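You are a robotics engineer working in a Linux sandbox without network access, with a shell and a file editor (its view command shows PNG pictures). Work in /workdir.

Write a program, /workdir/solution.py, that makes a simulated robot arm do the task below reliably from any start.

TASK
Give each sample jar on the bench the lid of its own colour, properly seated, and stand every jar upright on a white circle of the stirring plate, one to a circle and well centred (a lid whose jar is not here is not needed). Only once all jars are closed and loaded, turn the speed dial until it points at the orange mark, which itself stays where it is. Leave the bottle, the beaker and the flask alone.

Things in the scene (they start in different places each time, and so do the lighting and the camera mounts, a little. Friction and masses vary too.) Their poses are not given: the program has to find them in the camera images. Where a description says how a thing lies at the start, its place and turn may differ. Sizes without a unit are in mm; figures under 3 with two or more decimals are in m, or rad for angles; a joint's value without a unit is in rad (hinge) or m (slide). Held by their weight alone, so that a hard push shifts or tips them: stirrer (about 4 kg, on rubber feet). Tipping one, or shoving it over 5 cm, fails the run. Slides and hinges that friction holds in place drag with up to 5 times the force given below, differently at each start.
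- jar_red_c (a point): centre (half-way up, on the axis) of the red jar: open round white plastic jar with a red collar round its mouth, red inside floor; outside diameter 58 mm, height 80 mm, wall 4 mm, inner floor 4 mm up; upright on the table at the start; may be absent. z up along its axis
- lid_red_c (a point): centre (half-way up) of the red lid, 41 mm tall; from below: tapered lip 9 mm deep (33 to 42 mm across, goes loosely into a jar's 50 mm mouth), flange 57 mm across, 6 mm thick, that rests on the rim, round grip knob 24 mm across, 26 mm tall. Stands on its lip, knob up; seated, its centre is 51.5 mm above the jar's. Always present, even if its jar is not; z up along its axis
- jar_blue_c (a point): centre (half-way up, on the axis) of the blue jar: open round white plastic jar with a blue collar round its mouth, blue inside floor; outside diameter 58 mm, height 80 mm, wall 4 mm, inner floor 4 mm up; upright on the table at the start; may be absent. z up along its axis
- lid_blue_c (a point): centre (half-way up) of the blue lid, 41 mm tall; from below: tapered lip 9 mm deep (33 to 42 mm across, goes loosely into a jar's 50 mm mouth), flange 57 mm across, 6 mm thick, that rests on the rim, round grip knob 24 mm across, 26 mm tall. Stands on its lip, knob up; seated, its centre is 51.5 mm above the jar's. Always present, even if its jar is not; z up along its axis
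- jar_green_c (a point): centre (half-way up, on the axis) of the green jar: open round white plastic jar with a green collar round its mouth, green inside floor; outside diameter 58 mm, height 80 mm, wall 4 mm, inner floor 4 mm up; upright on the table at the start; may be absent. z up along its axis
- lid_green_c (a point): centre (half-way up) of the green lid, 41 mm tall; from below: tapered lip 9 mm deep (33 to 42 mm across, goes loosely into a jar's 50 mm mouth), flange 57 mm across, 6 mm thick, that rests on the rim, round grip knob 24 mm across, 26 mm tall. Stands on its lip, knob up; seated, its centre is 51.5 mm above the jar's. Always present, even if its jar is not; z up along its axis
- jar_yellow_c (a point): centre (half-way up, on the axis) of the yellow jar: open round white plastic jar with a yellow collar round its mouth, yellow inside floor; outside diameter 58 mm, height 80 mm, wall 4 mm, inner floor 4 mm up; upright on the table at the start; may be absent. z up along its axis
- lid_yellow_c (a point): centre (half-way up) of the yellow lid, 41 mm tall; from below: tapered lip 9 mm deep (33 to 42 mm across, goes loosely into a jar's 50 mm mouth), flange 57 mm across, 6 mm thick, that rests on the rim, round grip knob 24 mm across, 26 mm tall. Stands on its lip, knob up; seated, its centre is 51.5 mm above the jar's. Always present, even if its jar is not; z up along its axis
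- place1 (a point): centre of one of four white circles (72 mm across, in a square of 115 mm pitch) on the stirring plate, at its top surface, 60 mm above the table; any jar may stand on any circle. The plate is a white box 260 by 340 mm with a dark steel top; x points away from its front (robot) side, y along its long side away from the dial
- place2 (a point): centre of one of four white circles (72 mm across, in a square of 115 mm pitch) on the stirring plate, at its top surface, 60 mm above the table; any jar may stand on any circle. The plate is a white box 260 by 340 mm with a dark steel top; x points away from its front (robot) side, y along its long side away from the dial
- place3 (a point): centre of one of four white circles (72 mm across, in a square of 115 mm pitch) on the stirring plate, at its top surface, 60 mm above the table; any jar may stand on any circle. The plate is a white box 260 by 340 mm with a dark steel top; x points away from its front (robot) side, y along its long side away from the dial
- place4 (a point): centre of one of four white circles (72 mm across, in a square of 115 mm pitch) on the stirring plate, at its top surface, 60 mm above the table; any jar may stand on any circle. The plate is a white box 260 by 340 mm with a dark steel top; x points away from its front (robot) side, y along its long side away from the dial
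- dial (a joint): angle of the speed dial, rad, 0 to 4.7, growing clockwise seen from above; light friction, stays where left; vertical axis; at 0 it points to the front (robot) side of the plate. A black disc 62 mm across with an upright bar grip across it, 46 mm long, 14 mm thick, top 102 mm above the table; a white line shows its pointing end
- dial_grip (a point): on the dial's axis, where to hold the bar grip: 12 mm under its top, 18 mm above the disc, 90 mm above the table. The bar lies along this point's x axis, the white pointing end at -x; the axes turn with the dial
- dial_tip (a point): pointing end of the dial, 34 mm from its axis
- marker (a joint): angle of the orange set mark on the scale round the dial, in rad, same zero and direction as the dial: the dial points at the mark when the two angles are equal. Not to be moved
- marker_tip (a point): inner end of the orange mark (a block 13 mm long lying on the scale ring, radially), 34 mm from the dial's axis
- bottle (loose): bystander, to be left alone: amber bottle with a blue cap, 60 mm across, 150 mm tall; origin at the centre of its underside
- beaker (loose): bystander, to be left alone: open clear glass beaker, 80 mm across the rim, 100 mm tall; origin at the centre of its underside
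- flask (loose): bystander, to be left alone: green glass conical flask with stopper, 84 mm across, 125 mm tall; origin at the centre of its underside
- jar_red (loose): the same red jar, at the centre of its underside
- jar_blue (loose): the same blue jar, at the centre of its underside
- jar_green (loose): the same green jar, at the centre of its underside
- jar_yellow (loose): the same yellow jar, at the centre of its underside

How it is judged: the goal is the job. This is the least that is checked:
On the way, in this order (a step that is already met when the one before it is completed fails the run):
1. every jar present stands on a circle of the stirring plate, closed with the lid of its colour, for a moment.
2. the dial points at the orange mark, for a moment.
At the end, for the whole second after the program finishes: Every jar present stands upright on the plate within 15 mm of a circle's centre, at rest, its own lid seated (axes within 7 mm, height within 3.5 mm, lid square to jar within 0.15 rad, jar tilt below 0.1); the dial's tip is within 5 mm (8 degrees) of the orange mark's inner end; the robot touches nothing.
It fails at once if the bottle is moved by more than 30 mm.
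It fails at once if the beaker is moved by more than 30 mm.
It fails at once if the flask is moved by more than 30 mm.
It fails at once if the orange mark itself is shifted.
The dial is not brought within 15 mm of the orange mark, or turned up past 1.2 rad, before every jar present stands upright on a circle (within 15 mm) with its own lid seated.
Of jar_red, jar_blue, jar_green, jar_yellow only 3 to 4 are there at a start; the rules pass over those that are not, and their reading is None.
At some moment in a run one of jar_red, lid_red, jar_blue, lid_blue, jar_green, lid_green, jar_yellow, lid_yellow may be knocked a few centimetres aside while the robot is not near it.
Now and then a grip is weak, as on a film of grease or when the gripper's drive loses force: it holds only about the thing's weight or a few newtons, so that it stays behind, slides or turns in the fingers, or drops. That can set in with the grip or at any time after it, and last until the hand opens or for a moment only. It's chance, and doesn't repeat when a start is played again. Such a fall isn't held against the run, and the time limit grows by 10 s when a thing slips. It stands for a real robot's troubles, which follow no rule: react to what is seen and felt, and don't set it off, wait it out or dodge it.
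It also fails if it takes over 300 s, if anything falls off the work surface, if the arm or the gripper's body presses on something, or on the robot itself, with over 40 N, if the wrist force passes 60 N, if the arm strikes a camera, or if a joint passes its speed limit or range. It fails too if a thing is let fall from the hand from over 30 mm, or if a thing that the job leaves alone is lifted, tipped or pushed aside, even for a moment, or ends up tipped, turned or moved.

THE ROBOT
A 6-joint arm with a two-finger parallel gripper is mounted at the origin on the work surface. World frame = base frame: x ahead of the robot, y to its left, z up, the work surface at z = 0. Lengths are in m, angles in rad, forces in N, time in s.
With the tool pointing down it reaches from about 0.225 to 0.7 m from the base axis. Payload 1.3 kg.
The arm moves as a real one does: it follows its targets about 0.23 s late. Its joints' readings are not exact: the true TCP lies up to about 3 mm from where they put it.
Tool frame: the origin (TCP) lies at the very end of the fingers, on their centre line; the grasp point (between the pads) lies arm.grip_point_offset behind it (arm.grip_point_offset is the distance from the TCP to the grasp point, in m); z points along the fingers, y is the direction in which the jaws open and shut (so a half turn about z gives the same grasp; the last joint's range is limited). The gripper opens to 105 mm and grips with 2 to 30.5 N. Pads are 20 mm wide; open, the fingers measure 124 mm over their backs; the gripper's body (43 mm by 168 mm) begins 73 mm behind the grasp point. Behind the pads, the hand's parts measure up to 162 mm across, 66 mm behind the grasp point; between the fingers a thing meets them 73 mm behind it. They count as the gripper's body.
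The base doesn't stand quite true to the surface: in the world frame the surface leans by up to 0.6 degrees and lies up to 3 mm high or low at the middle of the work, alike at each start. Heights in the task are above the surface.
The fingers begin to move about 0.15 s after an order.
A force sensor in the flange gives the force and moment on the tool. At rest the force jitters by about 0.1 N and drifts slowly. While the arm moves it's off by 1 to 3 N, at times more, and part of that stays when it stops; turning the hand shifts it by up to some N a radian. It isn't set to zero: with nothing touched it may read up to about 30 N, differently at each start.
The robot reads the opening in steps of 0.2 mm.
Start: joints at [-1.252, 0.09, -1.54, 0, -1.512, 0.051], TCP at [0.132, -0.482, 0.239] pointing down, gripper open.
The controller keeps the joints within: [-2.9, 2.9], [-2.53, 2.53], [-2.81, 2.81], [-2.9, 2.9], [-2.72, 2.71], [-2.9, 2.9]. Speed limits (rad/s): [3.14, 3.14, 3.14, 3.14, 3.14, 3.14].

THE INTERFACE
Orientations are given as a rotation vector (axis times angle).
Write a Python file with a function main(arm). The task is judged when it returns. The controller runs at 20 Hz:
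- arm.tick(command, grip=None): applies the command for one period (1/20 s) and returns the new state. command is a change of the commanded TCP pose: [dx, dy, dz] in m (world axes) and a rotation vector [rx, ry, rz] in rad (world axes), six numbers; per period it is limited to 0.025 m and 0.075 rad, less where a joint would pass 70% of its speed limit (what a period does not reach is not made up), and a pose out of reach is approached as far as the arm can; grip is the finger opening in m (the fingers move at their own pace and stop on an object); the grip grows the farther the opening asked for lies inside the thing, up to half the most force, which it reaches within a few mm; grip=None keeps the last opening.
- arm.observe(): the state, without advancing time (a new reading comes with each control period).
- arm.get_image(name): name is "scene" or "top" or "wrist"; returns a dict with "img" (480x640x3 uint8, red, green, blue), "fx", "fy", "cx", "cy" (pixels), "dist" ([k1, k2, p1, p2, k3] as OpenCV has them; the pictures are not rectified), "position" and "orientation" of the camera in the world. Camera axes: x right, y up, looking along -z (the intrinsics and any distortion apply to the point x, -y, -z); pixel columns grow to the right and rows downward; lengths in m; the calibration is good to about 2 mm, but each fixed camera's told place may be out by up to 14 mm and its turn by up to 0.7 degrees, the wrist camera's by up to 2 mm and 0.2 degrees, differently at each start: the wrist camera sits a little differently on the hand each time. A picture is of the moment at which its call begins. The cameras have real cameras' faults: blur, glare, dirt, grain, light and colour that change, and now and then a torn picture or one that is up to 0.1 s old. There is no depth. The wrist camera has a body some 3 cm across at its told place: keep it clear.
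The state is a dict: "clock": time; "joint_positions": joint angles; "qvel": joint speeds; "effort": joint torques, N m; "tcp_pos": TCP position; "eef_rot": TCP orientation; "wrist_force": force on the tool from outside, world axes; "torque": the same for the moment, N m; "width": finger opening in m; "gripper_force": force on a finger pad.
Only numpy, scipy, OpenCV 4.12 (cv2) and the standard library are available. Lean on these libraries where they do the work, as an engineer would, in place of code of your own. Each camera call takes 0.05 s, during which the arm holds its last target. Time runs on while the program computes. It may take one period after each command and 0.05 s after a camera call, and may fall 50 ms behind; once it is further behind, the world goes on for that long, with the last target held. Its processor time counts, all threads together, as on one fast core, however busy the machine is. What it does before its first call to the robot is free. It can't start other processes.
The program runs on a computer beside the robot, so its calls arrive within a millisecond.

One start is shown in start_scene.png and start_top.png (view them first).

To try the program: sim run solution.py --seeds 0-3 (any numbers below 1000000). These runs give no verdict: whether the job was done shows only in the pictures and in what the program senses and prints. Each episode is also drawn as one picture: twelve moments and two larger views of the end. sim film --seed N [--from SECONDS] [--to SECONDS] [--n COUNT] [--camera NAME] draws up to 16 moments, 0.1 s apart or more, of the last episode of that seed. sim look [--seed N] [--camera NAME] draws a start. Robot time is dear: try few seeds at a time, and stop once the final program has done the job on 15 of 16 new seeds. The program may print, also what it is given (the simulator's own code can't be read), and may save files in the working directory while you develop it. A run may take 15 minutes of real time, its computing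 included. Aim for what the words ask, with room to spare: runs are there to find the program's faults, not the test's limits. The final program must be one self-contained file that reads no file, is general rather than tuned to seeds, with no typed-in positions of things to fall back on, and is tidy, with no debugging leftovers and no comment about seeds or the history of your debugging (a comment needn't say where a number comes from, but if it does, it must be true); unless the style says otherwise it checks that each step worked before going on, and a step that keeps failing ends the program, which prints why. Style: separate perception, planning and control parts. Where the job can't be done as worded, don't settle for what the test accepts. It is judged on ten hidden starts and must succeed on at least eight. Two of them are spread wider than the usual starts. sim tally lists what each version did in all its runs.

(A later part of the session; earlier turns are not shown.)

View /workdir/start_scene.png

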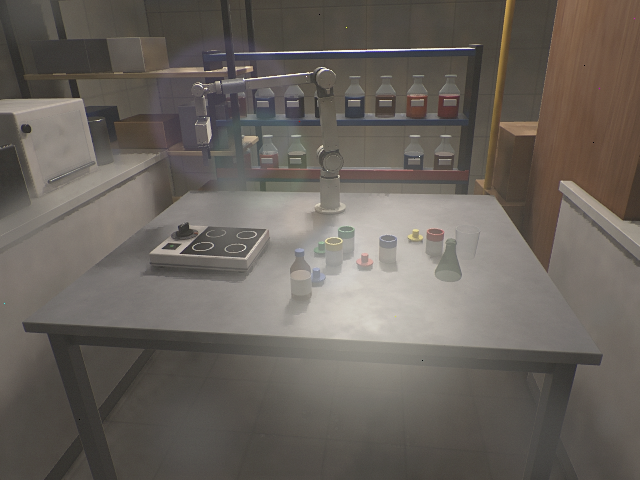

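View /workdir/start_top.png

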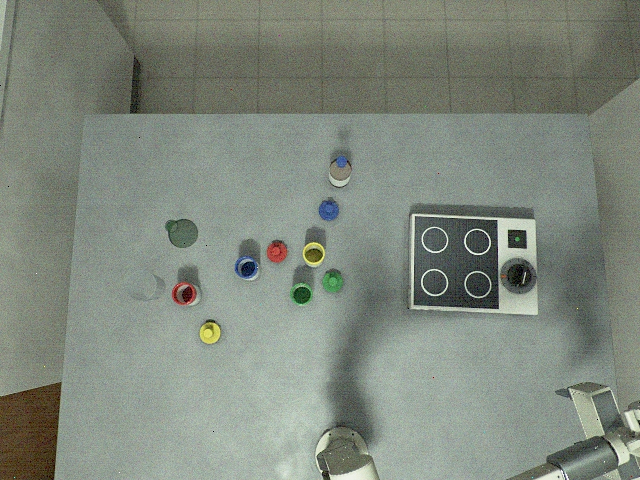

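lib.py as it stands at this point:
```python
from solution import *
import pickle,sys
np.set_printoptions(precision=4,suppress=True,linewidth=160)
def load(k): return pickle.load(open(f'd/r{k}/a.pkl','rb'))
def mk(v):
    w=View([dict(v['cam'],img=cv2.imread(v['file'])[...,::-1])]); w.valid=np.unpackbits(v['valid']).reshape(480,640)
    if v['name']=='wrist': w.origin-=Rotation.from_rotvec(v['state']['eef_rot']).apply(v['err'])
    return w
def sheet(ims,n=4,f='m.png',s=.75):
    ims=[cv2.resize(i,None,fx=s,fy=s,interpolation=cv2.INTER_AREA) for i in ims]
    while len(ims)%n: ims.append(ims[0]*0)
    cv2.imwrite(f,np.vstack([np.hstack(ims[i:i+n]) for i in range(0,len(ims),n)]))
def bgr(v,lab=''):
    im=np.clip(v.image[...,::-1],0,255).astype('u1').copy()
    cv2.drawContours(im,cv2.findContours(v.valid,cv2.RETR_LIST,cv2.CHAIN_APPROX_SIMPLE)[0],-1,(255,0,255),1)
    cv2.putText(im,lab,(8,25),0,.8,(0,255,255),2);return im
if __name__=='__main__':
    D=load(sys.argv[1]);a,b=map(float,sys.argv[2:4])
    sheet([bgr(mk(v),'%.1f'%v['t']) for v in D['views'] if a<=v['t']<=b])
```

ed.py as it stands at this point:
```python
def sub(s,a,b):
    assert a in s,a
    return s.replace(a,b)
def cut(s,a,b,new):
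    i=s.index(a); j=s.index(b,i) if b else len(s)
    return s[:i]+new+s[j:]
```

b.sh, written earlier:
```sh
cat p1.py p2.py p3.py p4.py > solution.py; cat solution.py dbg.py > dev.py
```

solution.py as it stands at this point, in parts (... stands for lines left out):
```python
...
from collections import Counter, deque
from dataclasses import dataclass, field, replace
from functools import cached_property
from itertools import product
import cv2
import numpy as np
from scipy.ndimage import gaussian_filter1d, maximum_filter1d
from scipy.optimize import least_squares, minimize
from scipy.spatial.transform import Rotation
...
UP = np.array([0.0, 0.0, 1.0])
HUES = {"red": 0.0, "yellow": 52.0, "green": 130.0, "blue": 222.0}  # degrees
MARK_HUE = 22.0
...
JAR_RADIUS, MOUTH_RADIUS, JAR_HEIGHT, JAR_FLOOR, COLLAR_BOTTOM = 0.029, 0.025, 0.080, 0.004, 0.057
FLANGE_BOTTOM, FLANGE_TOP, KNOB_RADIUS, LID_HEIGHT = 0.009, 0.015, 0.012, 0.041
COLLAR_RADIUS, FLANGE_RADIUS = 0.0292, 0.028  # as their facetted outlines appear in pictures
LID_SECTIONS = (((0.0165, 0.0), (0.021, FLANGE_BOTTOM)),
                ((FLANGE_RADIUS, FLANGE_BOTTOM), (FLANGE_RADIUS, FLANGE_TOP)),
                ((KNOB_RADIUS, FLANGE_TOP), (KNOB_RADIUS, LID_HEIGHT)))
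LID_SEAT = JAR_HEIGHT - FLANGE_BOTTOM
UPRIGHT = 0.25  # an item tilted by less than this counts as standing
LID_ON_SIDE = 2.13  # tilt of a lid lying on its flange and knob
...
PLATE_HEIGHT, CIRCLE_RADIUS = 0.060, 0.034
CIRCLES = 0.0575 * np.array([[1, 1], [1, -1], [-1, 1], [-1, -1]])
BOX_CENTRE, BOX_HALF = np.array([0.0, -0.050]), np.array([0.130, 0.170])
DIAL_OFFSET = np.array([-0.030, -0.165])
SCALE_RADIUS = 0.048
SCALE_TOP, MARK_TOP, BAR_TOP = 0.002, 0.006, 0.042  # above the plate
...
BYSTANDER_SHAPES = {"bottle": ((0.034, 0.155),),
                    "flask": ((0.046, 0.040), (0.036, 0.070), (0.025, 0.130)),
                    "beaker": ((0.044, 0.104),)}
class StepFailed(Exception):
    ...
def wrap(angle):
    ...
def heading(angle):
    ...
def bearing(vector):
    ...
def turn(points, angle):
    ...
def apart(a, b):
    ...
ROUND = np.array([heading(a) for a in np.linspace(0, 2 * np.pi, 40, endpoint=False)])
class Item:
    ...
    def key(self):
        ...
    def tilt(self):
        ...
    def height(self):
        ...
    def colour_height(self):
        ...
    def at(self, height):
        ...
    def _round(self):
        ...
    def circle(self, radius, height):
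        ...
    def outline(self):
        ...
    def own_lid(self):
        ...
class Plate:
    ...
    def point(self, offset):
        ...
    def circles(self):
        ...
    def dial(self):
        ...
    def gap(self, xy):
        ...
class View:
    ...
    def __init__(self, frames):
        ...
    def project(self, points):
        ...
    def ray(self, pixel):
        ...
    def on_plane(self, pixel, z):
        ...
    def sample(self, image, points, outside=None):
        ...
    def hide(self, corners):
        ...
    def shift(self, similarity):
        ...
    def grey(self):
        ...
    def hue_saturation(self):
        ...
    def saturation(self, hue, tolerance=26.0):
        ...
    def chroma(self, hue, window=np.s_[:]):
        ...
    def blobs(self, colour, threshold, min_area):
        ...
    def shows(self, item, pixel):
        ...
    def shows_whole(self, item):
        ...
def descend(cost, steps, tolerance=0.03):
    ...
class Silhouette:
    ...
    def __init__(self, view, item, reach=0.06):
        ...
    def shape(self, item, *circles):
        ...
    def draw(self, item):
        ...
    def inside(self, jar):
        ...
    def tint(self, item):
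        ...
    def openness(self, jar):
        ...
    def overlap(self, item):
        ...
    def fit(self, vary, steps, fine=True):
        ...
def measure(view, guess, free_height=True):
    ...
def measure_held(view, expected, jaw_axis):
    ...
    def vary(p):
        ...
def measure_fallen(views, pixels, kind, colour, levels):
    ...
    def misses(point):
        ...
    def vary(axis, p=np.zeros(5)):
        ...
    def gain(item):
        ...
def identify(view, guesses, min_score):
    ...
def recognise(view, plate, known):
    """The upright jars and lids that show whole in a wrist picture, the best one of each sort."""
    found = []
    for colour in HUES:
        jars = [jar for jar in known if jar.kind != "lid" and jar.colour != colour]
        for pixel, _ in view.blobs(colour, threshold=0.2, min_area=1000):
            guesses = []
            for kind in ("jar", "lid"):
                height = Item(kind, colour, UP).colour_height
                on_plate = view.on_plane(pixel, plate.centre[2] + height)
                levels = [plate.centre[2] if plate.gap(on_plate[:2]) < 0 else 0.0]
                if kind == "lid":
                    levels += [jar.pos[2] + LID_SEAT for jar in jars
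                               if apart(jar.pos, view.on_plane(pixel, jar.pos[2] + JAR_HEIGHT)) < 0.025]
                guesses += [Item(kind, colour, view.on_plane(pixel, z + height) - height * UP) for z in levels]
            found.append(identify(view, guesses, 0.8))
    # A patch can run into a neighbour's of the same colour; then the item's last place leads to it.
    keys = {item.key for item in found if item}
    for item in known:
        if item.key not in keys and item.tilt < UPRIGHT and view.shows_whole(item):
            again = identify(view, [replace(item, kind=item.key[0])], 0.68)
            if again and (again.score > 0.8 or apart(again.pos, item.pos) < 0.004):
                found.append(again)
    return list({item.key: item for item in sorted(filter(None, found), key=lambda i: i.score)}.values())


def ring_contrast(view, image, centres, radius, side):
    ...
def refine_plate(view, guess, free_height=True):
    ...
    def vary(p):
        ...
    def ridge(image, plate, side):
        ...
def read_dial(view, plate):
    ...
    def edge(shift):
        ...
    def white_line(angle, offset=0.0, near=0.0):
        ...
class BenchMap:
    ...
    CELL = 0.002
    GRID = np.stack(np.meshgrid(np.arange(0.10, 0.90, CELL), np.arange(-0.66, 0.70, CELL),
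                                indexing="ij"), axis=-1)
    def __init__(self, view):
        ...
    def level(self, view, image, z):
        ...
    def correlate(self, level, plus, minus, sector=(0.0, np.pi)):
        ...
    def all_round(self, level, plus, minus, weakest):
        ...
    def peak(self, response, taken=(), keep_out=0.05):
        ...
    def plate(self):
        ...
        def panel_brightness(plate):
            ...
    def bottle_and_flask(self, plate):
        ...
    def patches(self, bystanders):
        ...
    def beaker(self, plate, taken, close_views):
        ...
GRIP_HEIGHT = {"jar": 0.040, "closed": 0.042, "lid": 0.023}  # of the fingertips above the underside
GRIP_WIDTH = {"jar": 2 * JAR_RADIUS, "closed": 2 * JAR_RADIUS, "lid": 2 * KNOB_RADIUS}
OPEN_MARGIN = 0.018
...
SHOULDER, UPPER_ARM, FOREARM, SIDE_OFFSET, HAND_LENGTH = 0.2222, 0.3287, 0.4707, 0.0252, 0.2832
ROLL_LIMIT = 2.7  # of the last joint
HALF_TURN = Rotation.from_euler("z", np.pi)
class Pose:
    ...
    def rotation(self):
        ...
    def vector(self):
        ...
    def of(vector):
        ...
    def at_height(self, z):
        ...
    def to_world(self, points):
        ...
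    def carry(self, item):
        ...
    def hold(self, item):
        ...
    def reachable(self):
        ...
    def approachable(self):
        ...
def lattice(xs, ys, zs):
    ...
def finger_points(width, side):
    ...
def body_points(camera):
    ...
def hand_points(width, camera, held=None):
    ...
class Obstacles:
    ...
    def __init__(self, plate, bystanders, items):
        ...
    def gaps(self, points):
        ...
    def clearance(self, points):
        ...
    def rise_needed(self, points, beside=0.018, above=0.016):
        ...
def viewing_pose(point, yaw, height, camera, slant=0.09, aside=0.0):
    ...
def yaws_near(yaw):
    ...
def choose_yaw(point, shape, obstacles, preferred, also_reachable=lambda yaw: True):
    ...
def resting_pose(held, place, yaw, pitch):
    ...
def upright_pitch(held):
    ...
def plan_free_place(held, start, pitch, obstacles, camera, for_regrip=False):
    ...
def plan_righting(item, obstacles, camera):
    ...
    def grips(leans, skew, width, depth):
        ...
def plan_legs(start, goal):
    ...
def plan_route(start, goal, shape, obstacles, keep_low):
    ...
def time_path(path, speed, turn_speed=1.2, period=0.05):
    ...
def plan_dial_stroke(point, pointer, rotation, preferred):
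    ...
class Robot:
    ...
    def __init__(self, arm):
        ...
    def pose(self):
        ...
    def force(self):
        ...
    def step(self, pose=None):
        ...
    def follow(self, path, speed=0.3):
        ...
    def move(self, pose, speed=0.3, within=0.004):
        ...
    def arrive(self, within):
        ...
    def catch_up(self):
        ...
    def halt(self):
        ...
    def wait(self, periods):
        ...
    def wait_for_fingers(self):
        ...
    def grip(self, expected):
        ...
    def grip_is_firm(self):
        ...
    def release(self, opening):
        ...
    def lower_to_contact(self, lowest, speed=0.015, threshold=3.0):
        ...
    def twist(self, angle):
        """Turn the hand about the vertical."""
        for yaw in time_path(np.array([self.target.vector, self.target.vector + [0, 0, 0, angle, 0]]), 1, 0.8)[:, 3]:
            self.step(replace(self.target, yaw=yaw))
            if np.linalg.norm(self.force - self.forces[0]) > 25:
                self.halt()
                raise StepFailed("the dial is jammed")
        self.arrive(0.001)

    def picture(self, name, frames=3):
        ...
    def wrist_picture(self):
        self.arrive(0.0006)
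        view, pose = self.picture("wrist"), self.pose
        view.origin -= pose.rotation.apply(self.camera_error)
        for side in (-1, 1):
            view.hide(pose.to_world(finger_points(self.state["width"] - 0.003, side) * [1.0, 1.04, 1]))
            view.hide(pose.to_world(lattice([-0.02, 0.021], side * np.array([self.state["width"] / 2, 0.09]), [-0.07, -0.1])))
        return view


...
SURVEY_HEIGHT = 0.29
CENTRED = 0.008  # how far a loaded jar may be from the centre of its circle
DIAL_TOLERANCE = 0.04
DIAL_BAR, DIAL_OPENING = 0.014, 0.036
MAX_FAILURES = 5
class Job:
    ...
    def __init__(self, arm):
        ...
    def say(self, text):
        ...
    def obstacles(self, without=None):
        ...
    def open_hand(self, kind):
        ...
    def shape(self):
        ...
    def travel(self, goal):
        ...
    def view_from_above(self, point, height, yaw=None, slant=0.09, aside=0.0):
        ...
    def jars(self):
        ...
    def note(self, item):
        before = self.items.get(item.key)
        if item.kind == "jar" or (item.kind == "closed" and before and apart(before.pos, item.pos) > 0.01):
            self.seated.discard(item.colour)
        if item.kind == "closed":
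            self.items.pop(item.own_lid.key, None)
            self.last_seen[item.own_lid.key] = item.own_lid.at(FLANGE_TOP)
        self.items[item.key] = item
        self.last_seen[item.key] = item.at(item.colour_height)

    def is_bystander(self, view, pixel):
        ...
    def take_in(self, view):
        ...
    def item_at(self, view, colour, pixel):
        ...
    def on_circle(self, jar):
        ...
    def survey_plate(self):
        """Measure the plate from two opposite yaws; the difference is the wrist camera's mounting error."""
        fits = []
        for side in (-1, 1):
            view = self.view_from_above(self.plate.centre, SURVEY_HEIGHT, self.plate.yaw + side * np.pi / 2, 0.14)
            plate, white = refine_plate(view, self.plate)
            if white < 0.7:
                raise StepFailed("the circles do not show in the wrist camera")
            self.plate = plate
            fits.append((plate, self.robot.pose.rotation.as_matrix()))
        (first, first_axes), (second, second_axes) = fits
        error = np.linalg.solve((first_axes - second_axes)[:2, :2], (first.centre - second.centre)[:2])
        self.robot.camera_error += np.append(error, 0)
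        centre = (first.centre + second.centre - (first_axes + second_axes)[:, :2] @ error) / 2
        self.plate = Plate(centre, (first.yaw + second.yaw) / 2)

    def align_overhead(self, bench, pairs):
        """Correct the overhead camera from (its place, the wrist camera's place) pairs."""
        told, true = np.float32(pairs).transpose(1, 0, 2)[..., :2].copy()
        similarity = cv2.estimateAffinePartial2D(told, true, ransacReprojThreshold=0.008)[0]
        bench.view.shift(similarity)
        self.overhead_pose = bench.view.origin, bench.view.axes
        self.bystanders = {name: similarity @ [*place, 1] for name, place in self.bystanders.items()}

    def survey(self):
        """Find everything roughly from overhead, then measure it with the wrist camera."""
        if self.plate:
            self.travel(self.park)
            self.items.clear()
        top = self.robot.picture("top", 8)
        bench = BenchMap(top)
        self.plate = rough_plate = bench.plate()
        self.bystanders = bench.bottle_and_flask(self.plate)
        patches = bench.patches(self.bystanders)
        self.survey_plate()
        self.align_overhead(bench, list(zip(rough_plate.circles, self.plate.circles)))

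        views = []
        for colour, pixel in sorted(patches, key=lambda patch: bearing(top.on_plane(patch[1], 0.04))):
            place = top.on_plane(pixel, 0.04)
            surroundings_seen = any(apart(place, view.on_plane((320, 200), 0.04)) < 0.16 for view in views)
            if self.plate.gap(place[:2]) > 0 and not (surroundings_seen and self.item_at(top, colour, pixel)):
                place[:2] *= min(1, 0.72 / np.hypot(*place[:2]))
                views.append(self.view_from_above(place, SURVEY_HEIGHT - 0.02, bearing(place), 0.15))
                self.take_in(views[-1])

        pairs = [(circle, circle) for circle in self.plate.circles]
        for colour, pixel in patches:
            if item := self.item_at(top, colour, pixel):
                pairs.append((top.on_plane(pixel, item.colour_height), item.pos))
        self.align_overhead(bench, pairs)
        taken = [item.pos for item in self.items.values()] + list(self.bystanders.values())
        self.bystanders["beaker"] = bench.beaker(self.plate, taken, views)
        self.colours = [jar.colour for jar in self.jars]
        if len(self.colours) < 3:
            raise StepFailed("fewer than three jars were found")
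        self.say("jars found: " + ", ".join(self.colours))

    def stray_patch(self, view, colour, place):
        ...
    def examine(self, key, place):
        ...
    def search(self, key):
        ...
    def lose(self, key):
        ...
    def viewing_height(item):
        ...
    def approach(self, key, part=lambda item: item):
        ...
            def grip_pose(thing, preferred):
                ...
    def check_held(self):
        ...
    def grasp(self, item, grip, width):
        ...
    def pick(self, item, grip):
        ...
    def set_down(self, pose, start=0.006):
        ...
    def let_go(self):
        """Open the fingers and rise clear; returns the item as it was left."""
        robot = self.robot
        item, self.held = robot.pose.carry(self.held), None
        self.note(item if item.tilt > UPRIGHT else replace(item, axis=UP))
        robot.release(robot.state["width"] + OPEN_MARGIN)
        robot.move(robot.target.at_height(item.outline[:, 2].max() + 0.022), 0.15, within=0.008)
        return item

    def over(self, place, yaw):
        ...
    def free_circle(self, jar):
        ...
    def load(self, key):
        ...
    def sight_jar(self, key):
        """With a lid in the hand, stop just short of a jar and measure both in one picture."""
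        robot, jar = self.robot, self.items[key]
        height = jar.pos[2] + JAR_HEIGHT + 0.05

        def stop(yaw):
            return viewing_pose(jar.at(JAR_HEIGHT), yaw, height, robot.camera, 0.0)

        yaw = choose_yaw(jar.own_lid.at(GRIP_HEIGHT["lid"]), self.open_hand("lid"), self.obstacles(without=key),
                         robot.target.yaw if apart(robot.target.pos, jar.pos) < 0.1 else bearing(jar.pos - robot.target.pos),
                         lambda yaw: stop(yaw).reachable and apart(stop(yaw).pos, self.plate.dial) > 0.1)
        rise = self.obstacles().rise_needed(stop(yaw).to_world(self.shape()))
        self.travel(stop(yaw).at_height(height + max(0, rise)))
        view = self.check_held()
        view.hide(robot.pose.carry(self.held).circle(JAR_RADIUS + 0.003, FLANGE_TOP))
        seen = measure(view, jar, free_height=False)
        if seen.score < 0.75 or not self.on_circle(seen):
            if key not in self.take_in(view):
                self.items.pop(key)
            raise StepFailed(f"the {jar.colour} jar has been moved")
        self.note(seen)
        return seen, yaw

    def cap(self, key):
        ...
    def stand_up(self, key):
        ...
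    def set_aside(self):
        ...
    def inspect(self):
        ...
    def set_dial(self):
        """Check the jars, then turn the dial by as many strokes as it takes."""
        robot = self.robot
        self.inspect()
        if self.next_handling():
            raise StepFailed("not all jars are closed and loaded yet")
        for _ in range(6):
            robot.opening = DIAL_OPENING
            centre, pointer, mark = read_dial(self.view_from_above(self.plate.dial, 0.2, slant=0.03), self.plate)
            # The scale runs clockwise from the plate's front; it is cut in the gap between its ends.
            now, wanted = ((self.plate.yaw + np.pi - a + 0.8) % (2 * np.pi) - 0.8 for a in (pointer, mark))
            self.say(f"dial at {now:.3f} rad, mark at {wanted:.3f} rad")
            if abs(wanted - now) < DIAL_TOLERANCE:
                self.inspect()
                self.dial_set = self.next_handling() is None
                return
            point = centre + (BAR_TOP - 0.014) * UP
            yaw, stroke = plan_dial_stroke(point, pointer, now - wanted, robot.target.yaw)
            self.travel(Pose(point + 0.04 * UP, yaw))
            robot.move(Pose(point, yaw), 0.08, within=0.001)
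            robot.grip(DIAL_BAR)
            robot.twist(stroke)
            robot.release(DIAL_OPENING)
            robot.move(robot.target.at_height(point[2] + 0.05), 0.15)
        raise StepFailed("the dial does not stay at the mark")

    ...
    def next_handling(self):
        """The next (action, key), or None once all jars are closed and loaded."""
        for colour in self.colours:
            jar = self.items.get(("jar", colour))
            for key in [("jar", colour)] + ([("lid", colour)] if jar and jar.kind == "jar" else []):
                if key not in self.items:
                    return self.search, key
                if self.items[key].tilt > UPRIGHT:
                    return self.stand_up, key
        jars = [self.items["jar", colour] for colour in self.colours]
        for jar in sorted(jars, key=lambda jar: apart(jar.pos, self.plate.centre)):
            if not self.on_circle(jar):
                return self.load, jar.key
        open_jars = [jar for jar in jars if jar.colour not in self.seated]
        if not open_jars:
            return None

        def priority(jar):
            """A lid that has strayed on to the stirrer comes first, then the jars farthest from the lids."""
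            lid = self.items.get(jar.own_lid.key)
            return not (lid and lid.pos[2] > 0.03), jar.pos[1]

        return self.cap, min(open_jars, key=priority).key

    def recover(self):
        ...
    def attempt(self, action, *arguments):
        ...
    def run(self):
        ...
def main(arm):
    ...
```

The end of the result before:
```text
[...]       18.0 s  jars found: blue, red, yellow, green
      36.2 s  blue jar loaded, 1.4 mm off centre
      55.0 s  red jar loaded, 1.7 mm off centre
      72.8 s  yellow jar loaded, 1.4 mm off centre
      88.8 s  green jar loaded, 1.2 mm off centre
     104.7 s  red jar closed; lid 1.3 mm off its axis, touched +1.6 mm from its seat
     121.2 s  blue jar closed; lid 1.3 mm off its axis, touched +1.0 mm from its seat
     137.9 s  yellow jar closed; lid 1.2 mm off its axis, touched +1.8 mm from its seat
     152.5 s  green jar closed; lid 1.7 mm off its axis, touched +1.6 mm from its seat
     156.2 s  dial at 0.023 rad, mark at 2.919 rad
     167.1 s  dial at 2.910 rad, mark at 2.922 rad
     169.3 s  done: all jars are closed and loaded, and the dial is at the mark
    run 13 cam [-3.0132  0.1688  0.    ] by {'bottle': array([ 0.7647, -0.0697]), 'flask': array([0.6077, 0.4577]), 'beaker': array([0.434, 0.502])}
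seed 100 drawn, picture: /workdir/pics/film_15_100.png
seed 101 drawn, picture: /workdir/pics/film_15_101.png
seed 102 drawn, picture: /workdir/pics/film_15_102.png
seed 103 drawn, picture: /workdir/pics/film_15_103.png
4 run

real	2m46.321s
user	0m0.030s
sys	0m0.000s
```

```bash
cd /workdir; grep -v tint d/r12/v.txt | awk '$1>75 && $1<137' | cut -c1-230; cat > ends.py <<'E'
from lib import *
ims=[]
for k in sys.argv[1:]:
    D=load(k);v=mk(D['views'][0]);im=bgr(v,'')
    p=BenchMap(v).plate();c,y=D['plate']
    for n,q in D['by'].items():
        q=p.centre[:2]+turn(q-c[:2],p.yaw-y)
        cv2.circle(im,np.int32(v.project(np.r_[q,dict(bottle=.145,flask=0,beaker=.1)[n]])),3,(0,0,255),-1)
    im=cv2.resize(im[110:380,70:570],(889,480));cv2.putText(im,'r'+k,(8,30),0,1,(0,255,255),2)
    ims.append(np.hstack([im,bgr(mk(D['views'][-2]))[:,120:520],bgr(mk(D['views'][-1]))[:,120:520]]))
sheet(ims,2,s=.58)
E
python3 ends.py 10 11 12 13
```

View /workdir/m.png

```text
77.2 measure_held b-lid [-0.1 -0.1 23.1] tilt3.14 s0.96 worldtilt 0.00 z 14.8
77.6 SAY    [grip 7.1 N at [341. 371.  38.]]
81.4 measure_held b-lid [-0.1 -0.1 23.1] tilt3.14 s0.93 worldtilt 0.00 z 161.9
84.9 SAY    [grip 15.3 N at [ 513. -277.  146.]]
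87.6 recognise b-lid [ 513.5 -276.9  122.6] tilt0.00 s0.91 | b-closed [ 513.  -275.9   55.3] tilt0.00 s0.97
87.6 SAY blue jar closed; lid 0.9 mm off its axis, touched -3.7 mm from its seat
90.0 recognise g-lid [584.7 157.9   0. ] tilt0.00 s0.98
94.5 measure_held g-lid [-0.1 -0.2 23.1] tilt3.14 s0.93 worldtilt 0.00 z 13.1
97.5 measure_held g-lid [-0.1 -0.2 23.1] tilt3.14 s0.95 worldtilt 0.00 z 161.7
103.3 recognise y-jar [ 407.7 -152.5   55.3] tilt0.00 s0.91 | g-lid [ 523.6 -162.6  128.2] tilt0.00 s0.98 | g-closed [ 523.6 -161.9   55.3] tilt0.00 s0.98
103.3 SAY green jar closed; lid 0.9 mm off its axis, touched +1.9 mm from its seat
105.8 recognise y-lid [669.6 182.9   0. ] tilt0.00 s0.96
110.4 measure_held y-lid [-1.5 -0.1 26.6] tilt3.09 s0.96 worldtilt 0.05 z 10.4
113.7 measure_held y-lid [-1.5 -0.1 26.6] tilt3.09 s0.93 worldtilt 0.05 z 158.2
119.6 recognise y-lid [ 408.6 -153.7  126.3] tilt0.00 s0.93 | g-jar [ 525.5 -162.9   55.3] tilt0.00 s0.93 | y-closed [ 409.1 -152.8   55.3] tilt0.00 s0.95
119.6 SAY yellow jar closed; lid 1.5 mm off its axis, touched -0.1 mm from its seat
121.0 recognise g-closed [ 524.3 -162.4   55.3] tilt0.00 s0.98
123.3 recognise g-closed [ 523.2 -161.9   55.3] tilt0.00 s0.97
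127.2 measure_held g-lid [-0.2 -0.1 23. ] tilt3.14 s0.80 worldtilt 0.00 z 139.6
129.2 measure_held g-lid [-0.2 -0.1 23. ] tilt3.14 s0.97 worldtilt 0.00 z 174.1
135.3 recognise g-lid [ 524.7 -162.7  125.1] tilt0.00 s0.94 | g-closed [ 524.5 -161.7   55.3] tilt0.00 s0.97
135.3 SAY green jar closed; lid 0.6 mm off its axis, touched -1.3 mm from its seat
```

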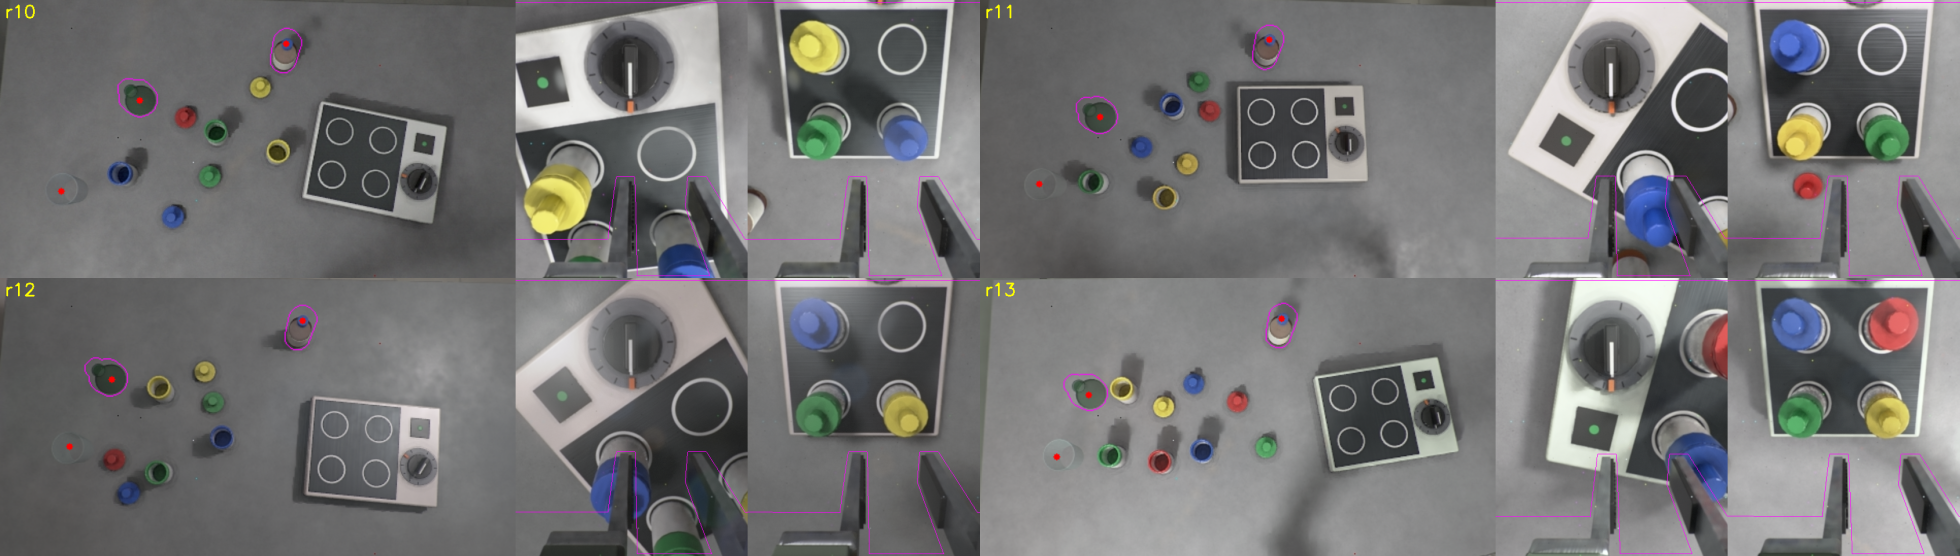

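```bash
cd /workdir; python3 - <<'E'
from ed import *
s=open('p2.py').read()
s=sub(s,'''    return list({item.key: item for item in sorted(filter(None, found), key=lambda i: i.score)}.values())
''','''    best = {item.key: item for item in sorted(filter(None, found), key=lambda i: i.score)}
    for jar in [item for item in best.values() if item.kind == "closed"]:
        best.pop(jar.own_lid.key, None)
    return list(best.values())
''')
open('p2.py','w').write(s)
s=open('p4.py').read()
s=sub(s,'if item.kind == "jar" or (item.kind == "closed" and before','if item.kind == "lid" or (item.kind == "closed" and before')
s=sub(s,'''        open_jars = [jar for jar in jars if jar.colour not in self.seated]''','''        open_jars = [jar for jar in jars if jar.kind != "closed" or jar.colour not in self.seated]''')
s=cut(s,"        views = []\n        for colour, pixel in sorted(patches","        pairs = [(circle",'''        views = self.tour(top, patches)
''')
s=sub(s,"    def survey(self):",'''    def tour(self, top, patches):
        """Visit the overhead picture's patches; those still unexplained get a closer look from another side."""
        views = []
        for height, turn_aside in ((SURVEY_HEIGHT - 0.02, 0.0), (0.2, -1.0)):
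            for colour, pixel in sorted(patches, key=lambda patch: bearing(top.on_plane(patch[1], 0.04))):
                place = top.on_plane(pixel, 0.04)
                surroundings_seen = any(apart(place, view.on_plane((320, 200), 0.04)) < 0.16 for view in views)
                if self.plate.gap(place[:2]) < 0 or (self.item_at(top, colour, pixel)
                                                     and (surroundings_seen or turn_aside)):
                    continue
                place[:2] *= min(1, 0.72 / np.hypot(*place[:2]))
                views.append(self.view_from_above(place, height, bearing(place) + turn_aside, 0.15))
                self.take_in(views[-1])
        return views

    def survey(self):''')
s=sub(s,"            robot.release(DIAL_OPENING)\n",'            robot.release(robot.state["width"] + OPEN_MARGIN)\n')
s=sub(s,'''        yaw = choose_yaw(jar.own_lid.at(GRIP_HEIGHT["lid"]), self.open_hand("lid"), self.obstacles(without=key),
                         robot.target.yaw if apart(robot.target.pos, jar.pos) < 0.1 else bearing(jar.pos - robot.target.pos),
                         lambda yaw:''','''        nearby = apart(robot.target.pos, jar.pos) < 0.1
        camera_first = robot.target.yaw if nearby else bearing(jar.pos - robot.target.pos)
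        yaw = choose_yaw(jar.own_lid.at(GRIP_HEIGHT["lid"]), self.open_hand("lid"),
                         self.obstacles(without=key), camera_first,
                         lambda yaw:''')
open('p4.py','w').write(s)
s=open('p3.py').read()
s=sub(s,'''        for side in (-1, 1):
            view.hide(pose.to_world(finger_points(self.state["width"] - 0.003, side) * [1.0, 1.04, 1]))
            view.hide(pose.to_world(lattice([-0.02, 0.021], side * np.array([self.state["width"] / 2, 0.09]), [-0.07, -0.1])))
''','''        width = self.state["width"]
        for side in (-1, 1):
            finger = finger_points(width - 0.003, side) * [1.0, 1.04, 1.0]
            carriage = lattice([-0.02, 0.021], [side * width / 2, side * 0.09], [-0.07, -0.1])
            view.hide(pose.to_world(finger))
            view.hide(pose.to_world(carriage))
''')
s=sub(s,'''        for yaw in time_path(np.array([self.target.vector, self.target.vector + [0, 0, 0, angle, 0]]), 1, 0.8)[:, 3]:
            self.step(replace(self.target, yaw=yaw))
''','''        ends = np.array([self.target.vector, replace(self.target, yaw=self.target.yaw + angle).vector])
        for row in time_path(ends, speed=0.1, turn_speed=0.8):
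            self.step(Pose.of(row))
''')
open('p3.py','w').write(s)
E
sh b.sh; awk 'length>120{print FILENAME":"NR": "length}' solution.py; python3 -m pyflakes solution.py 2>&1 | head; wc -l solution.py; cat solution.py | sed -n 1,60p; sed -n '/^# The job/,$p' solution.py | head -330
```

```text
solution.py:1381:9: local variable 'robot' is assigned to but never used
1540 solution.py
"""Cap the sample jars, load them on the stirring plate, then set the speed dial.

The file has four parts: perception (pictures to poses), planning (poses to
collision-free hand motions), control (motions to arm commands) and the job itself.
Lengths are in m, angles in rad, forces in N.
"""
from collections import Counter, deque
from dataclasses import dataclass, field, replace
from functools import cached_property
from itertools import product

import cv2
import numpy as np
from scipy.ndimage import gaussian_filter1d, maximum_filter1d
from scipy.optimize import least_squares, minimize
from scipy.spatial.transform import Rotation

cv2.setNumThreads(1)

UP = np.array([0.0, 0.0, 1.0])
HUES = {"red": 0.0, "yellow": 52.0, "green": 130.0, "blue": 222.0}  # degrees
MARK_HUE = 22.0

# Jars and lids, measured along their axis from the underside.
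JAR_RADIUS, MOUTH_RADIUS, JAR_HEIGHT, JAR_FLOOR, COLLAR_BOTTOM = 0.029, 0.025, 0.080, 0.004, 0.057
FLANGE_BOTTOM, FLANGE_TOP, KNOB_RADIUS, LID_HEIGHT = 0.009, 0.015, 0.012, 0.041
COLLAR_RADIUS, FLANGE_RADIUS = 0.0292, 0.028  # as their facetted outlines appear in pictures
LID_SECTIONS = (((0.0165, 0.0), (0.021, FLANGE_BOTTOM)),
                ((FLANGE_RADIUS, FLANGE_BOTTOM), (FLANGE_RADIUS, FLANGE_TOP)),
                ((KNOB_RADIUS, FLANGE_TOP), (KNOB_RADIUS, LID_HEIGHT)))
LID_SEAT = JAR_HEIGHT - FLANGE_BOTTOM
UPRIGHT = 0.25  # an item tilted by less than this counts as standing
LID_ON_SIDE = 2.13  # tilt of a lid lying on its flange and knob

# The stirrer, in a frame at the middle of its four circles.
PLATE_HEIGHT, CIRCLE_RADIUS = 0.060, 0.034
CIRCLES = 0.0575 * np.array([[1, 1], [1, -1], [-1, 1], [-1, -1]])
BOX_CENTRE, BOX_HALF = np.array([0.0, -0.050]), np.array([0.130, 0.170])
DIAL_OFFSET = np.array([-0.030, -0.165])
SCALE_RADIUS = 0.048
SCALE_TOP, MARK_TOP, BAR_TOP = 0.002, 0.006, 0.042  # above the plate

# The things to leave alone, as stacked cylinders (radius, top) with room for error.
BYSTANDER_SHAPES = {"bottle": ((0.034, 0.155),),
                    "flask": ((0.046, 0.040), (0.036, 0.070), (0.025, 0.130)),
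                    "beaker": ((0.044, 0.104),)}


class StepFailed(Exception):
    """A step did not have the intended result; it may be tried again."""


def wrap(angle):
    return (angle + np.pi) % (2 * np.pi) - np.pi


def heading(angle):
    return np.array([np.cos(angle), np.sin(angle), 0.0])


# The job
# =============================================================================

SURVEY_HEIGHT = 0.29
CENTRED = 0.008  # how far a loaded jar may be from the centre of its circle
DIAL_TOLERANCE = 0.04
DIAL_BAR, DIAL_OPENING = 0.014, 0.036
MAX_FAILURES = 5


class Job:
    """Keeps a model of the bench, and always takes the next step that the model calls for."""

    def __init__(self, arm):
        self.robot = Robot(arm)
        self.park = self.robot.target
        self.overhead_pose = None
        self.plate = None
        self.bystanders = {}
        self.items = {}  # by key; a lid on its jar is part of the closed jar
        self.last_seen = {}  # by key, also for items that have gone missing
        self.colours = []  # of the jars that are here
        self.seated = set()  # colours whose lid was felt to go all the way in
        self.held = None  # in the hand's frame
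        self.dial_set = False

    def say(self, text):
        print(f"{self.robot.state['clock']:6.1f} s  {text}")

    # --- getting about ---

    def obstacles(self, without=None):
        return Obstacles(self.plate, self.bystanders, [i for i in self.items.values() if i.key != without])

    def open_hand(self, kind):
        return hand_points(GRIP_WIDTH[kind] + OPEN_MARGIN, self.robot.camera)

    def shape(self):
        return hand_points(max(self.robot.opening, self.robot.state["width"]), self.robot.camera, self.held)

    def travel(self, goal):
        """Go over the obstacles to a pose."""
        robot = self.robot
        for leg in plan_legs(robot.target, goal):
            path = plan_route(robot.target, leg, self.shape(), self.obstacles(), keep_low=bool(self.held))
            robot.move(Pose.of(path[0]), 0.2, within=0.008)
            robot.follow(path, 0.25 if self.held else 0.35)
            robot.catch_up()
        robot.move(goal, 0.15)

    def view_from_above(self, point, height, yaw=None, slant=0.09, aside=0.0):
        poses = (viewing_pose(point, y, height, self.robot.camera, slant, aside)
                 for y in yaws_near(self.robot.target.yaw if yaw is None else yaw))
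        pose = next((pose for pose in poses if pose.reachable), None)
        if pose is None:
            raise StepFailed(f"cannot look at {np.round(point, 2)}")
        self.travel(pose)
        return self.robot.wrist_picture()

    # --- keeping track of things ---

    @property
    def jars(self):
        return [item for item in self.items.values() if item.kind != "lid"]

    def note(self, item):
        before = self.items.get(item.key)
        if item.kind == "lid" or (item.kind == "closed" and before and apart(before.pos, item.pos) > 0.01):
            self.seated.discard(item.colour)
        if item.kind == "closed":
            self.items.pop(item.own_lid.key, None)
            self.last_seen[item.own_lid.key] = item.own_lid.at(FLANGE_TOP)
        self.items[item.key] = item
        self.last_seen[item.key] = item.at(item.colour_height)

    def is_bystander(self, view, pixel):
        """Whether the line of sight through a pixel passes through the bottle or the flask."""
        return any(apart(view.on_plane(pixel, z), self.bystanders[name]) < 0.032
                   for z in (0.0, 0.04, 0.08, 0.12) for name in ("bottle", "flask"))

    def take_in(self, view):
        """Update the model from a wrist picture; returns the items seen in it."""
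        seen = {}
        for item in recognise(view, self.plate, list(self.items.values())):
            known = self.items.get(item.key)
            if known and (known.tilt > UPRIGHT or apart(known.pos, item.pos) > 0.12):
                continue  # a fallen or far-travelled item takes a proper search
            if not self.is_bystander(view, view.project(item.at(item.colour_height))):
                self.note(item)
                seen[item.key] = item
                if item.kind == "jar" and item.score > 0.9 and item.colour not in self.colours:
                    self.colours.append(item.colour)
        return seen

    def item_at(self, view, colour, pixel):
        """The known item that accounts for a patch of colour, if any."""
        return next((i for i in self.items.values() if i.colour == colour and view.shows(i, pixel)), None)

    def on_circle(self, jar):
        return min(apart(jar.pos, circle) for circle in self.plate.circles) < CENTRED and jar.tilt < 0.1

    def survey_plate(self):
        """Measure the plate from two opposite yaws; the difference is the wrist camera's mounting error."""
        fits = []
        for side in (-1, 1):
            view = self.view_from_above(self.plate.centre, SURVEY_HEIGHT, self.plate.yaw + side * np.pi / 2, 0.14)
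            plate, white = refine_plate(view, self.plate)
            if white < 0.7:
                raise StepFailed("the circles do not show in the wrist camera")
            self.plate = plate
            fits.append((plate, self.robot.pose.rotation.as_matrix()))
        (first, first_axes), (second, second_axes) = fits
        error = np.linalg.solve((first_axes - second_axes)[:2, :2], (first.centre - second.centre)[:2])
        self.robot.camera_error += np.append(error, 0)
        centre = (first.centre + second.centre - (first_axes + second_axes)[:, :2] @ error) / 2
        self.plate = Plate(centre, (first.yaw + second.yaw) / 2)

    def align_overhead(self, bench, pairs):
        """Correct the overhead camera from (its place, the wrist camera's place) pairs."""
        told, true = np.float32(pairs).transpose(1, 0, 2)[..., :2].copy()
        similarity = cv2.estimateAffinePartial2D(told, true, ransacReprojThreshold=0.008)[0]
        bench.view.shift(similarity)
        self.overhead_pose = bench.view.origin, bench.view.axes
        self.bystanders = {name: similarity @ [*place, 1] for name, place in self.bystanders.items()}

    def tour(self, top, patches):
        """Visit the overhead picture's patches; those still unexplained get a closer look from another side."""
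        views = []
        for height, turn_aside in ((SURVEY_HEIGHT - 0.02, 0.0), (0.2, -1.0)):
            for colour, pixel in sorted(patches, key=lambda patch: bearing(top.on_plane(patch[1], 0.04))):
                place = top.on_plane(pixel, 0.04)
                surroundings_seen = any(apart(place, view.on_plane((320, 200), 0.04)) < 0.16 for view in views)
                if self.plate.gap(place[:2]) < 0 or (self.item_at(top, colour, pixel)
                                                     and (surroundings_seen or turn_aside)):
                    continue
                place[:2] *= min(1, 0.72 / np.hypot(*place[:2]))
                views.append(self.view_from_above(place, height, bearing(place) + turn_aside, 0.15))
                self.take_in(views[-1])
        return views

    def survey(self):
        """Find everything roughly from overhead, then measure it with the wrist camera."""
        if self.plate:
            self.travel(self.park)
            self.items.clear()
        top = self.robot.picture("top", 8)
        bench = BenchMap(top)
        self.plate = rough_plate = bench.plate()
        self.bystanders = bench.bottle_and_flask(self.plate)
        patches = bench.patches(self.bystanders)
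        self.survey_plate()
        self.align_overhead(bench, list(zip(rough_plate.circles, self.plate.circles)))

        views = self.tour(top, patches)
        pairs = [(circle, circle) for circle in self.plate.circles]
        for colour, pixel in patches:
            if item := self.item_at(top, colour, pixel):
                pairs.append((top.on_plane(pixel, item.colour_height), item.pos))
        self.align_overhead(bench, pairs)
        taken = [item.pos for item in self.items.values()] + list(self.bystanders.values())
        self.bystanders["beaker"] = bench.beaker(self.plate, taken, views)
        self.colours = [jar.colour for jar in self.jars]
        if len(self.colours) < 3:
            raise StepFailed("fewer than three jars were found")
        self.say("jars found: " + ", ".join(self.colours))

    def stray_patch(self, view, colour, place):
        """Blind the picture to all known items; the patch of a colour that is left nearest to a place."""
        for item in self.items.values():
            middle = item.at(item.height / 2)
            view.hide(middle + (item.outline - middle) * (1.15 if item.colour == colour else 1.0))
        strays = [pixel for pixel, _ in view.blobs(colour, threshold=0.24, min_area=400)
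                  if not self.is_bystander(view, pixel)]
        return min(strays, key=lambda pixel: np.linalg.norm(pixel - view.project(place)), default=None)

    def examine(self, key, place):
        """Look for a missing item near a place, whichever way up it is. Tells whether it was found."""
        kind, colour = key
        self.robot.opening = 0.1
        views, pixels = [], []
        for slant, aside in ((0.08, 0.0), (0.27, 0.09), (0.27, -0.09)):
            view = self.view_from_above(place, 0.25, None, slant, aside)
            seen = self.take_in(view)
            if ("jar", colour) in seen and (kind == "jar" or seen["jar", colour].kind == "closed"):
                return True
            if key in seen:
                fine = measure(view, seen[key])
                if seen[key].score > 0.92 and abs(fine.pos[2] - seen[key].pos[2]) < 0.008:
                    return True
            self.items.pop(key, None)
            pixel = self.stray_patch(view, colour, place)
            if pixel is None and not views:
                return False
            if pixel is not None:
                if not views:
                    place = view.on_plane(pixel, 0.06)
                views.append(view)
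                pixels.append(pixel)
        levels = [0.0, self.plate.centre[2]] + [jar.own_lid.pos[2] for jar in self.jars]
        item = measure_fallen(views, pixels, kind, colour, levels)
        if len(views) < 2 or item.score < 0.72:
            return False
        self.note(item if item.tilt > UPRIGHT else replace(item, axis=UP))
        self.say(f"{colour} {kind} found again, tilted by {np.degrees(item.tilt):.0f} degrees")
        return True

    def search(self, key):
        """Find a missing item: first where it was last seen, then with the overhead camera."""
        if key in self.last_seen and self.examine(key, self.last_seen.pop(key)):
            return
        self.travel(self.park)
        top = self.robot.picture("top", 4)
        top.origin, top.axes = self.overhead_pose
        for colour, pixel in BenchMap(top).patches(self.bystanders):
            if colour == key[1] and not self.item_at(top, colour, pixel):
                if self.examine(key, top.on_plane(pixel, 0.05)):
                    return
        # Its patch may be one with that of the colour's other item, or the two may have been mixed up.
        for other in [item for item in self.items.values() if item.colour == key[1]]:
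            if self.examine(key, other.at(other.colour_height)):
                return
            self.items.pop(other.key, None)
        raise StepFailed("it is nowhere to be seen")

    def lose(self, key):
        self.items.pop(key, None)
        return StepFailed(f"the {key[1]} {key[0]} is not where it should be")

    # --- handling ---

    @staticmethod
    def viewing_height(item):
        return max(item.pos[2] + item.height + 0.06, 0.14)

    def approach(self, key, part=lambda item: item):
        """Look closely at an upright item; returns the part of it to grip, and the pose for that."""
        robot = self.robot
        for _ in range(3):
            item = self.items[key]
            height = self.viewing_height(item)

            def grip_pose(thing, preferred):
                point = thing.at(GRIP_HEIGHT[thing.kind])
                return Pose(point, choose_yaw(
                    point, self.open_hand(thing.kind), self.obstacles(without=key), preferred,
                    lambda yaw: viewing_pose(thing.at(thing.colour_height), yaw, height, robot.camera).reachable))

            robot.opening = GRIP_WIDTH[part(item).kind] + OPEN_MARGIN
            yaw = grip_pose(part(item), bearing(item.pos) - 0.5).yaw
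            view = self.view_from_above(item.at(item.colour_height), height, yaw)
            seen = self.take_in(view).get(key)
            if seen is None:
                break
            if apart(seen.pos, item.pos) < 0.015 and seen.kind == item.kind:
                shift = measure(view, seen).pos - seen.pos
                if seen.kind == "lid" and shift[2] > 0.012:  # its flange is too high: upside down
                    break
                if np.linalg.norm(shift) < 0.012:
                    seen = replace(seen, pos=seen.pos + shift / 2)
                return part(seen), grip_pose(part(seen), robot.target.yaw)
        raise self.lose(key)

    def check_held(self):
        """Measure how the item sits in the hand; returns the picture."""
        view, pose = self.robot.wrist_picture(), self.robot.pose
        item = measure_held(view, pose.carry(self.held), pose.rotation.apply([0.0, 1.0, 0.0]))
        self.held = pose.hold(item)
        return view

    def grasp(self, item, grip, width):
        """Come down on an item, grip it firmly and lift it a little."""
        robot = self.robot
        robot.opening = width + OPEN_MARGIN
        self.travel(grip.at_height(item.outline[:, 2].max() + 0.025))
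        robot.move(grip, 0.1, within=0.001)
        try:
            robot.grip(width)
        except StepFailed:
            self.items.pop(item.key, None)
            raise
        self.items.pop(item.key, None)
        self.held = robot.pose.hold(item)
        if robot.grip_is_firm:
            robot.move(grip.at_height(grip.pos[2] + 0.015), 0.08)
        if not robot.grip_is_firm:
            raise StepFailed("the grip is weak")

    def pick(self, item, grip):
        self.grasp(item, grip, GRIP_WIDTH[item.kind])
        expected = self.held
        self.check_held()
        if np.linalg.norm(self.held.pos - expected.pos) > 0.007:
            raise StepFailed(f"the {item.colour} {item.kind} slid in the fingers")

    def set_down(self, pose, start=0.006):
        """Bring the held item down to where it rests at this pose; returns how much higher it touched."""
        self.robot.move(pose.at_height(pose.pos[2] + start), 0.06, within=0.002)
        self.robot.lower_to_contact(pose.pos[2] - 0.008)
        return self.robot.pose.pos[2] - pose.pos[2]

    def let_go(self):
        """Open the fingers and rise clear; returns the item as it was left."""
        robot = self.robot
        item, self.held = robot.pose.carry(self.held), None
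        self.note(item if item.tilt > UPRIGHT else replace(item, axis=UP))
        robot.release(robot.state["width"] + OPEN_MARGIN)
        robot.move(robot.target.at_height(item.outline[:, 2].max() + 0.022), 0.15, within=0.008)
        return item

    def over(self, place, yaw):
        """The pose that stands the held item upright on a place."""
        return resting_pose(self.held, place, yaw, np.clip(upright_pitch(self.held), -0.6, 0.6))

    def free_circle(self, jar):
        """The jar's own circle if it is near one, else the farthest free one; that by the dial comes last."""
        others = [item for item in self.items.values() if item.key != jar.key]
        free = [c for c in self.plate.circles if all(apart(c, item.pos) > 0.068 for item in others)]
        by_dial = min(self.plate.circles, key=lambda c: apart(c, self.plate.dial))
        return min(free, default=None, key=lambda c: (
            apart(c, jar.pos) > 0.06, len(self.colours) < 4 and apart(c, by_dial) < 0.01, -apart(c, jar.pos)))

    def load(self, key):
        """Stand a jar on a circle."""
        jar, grip = self.approach(key)
        circle = self.free_circle(jar)
        if circle is None:
            self.pick(jar, grip)
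            self.set_aside()
            raise StepFailed("no circle is free")
        yaw = choose_yaw(circle + GRIP_HEIGHT[jar.kind] * UP, self.open_hand(jar.kind),
```

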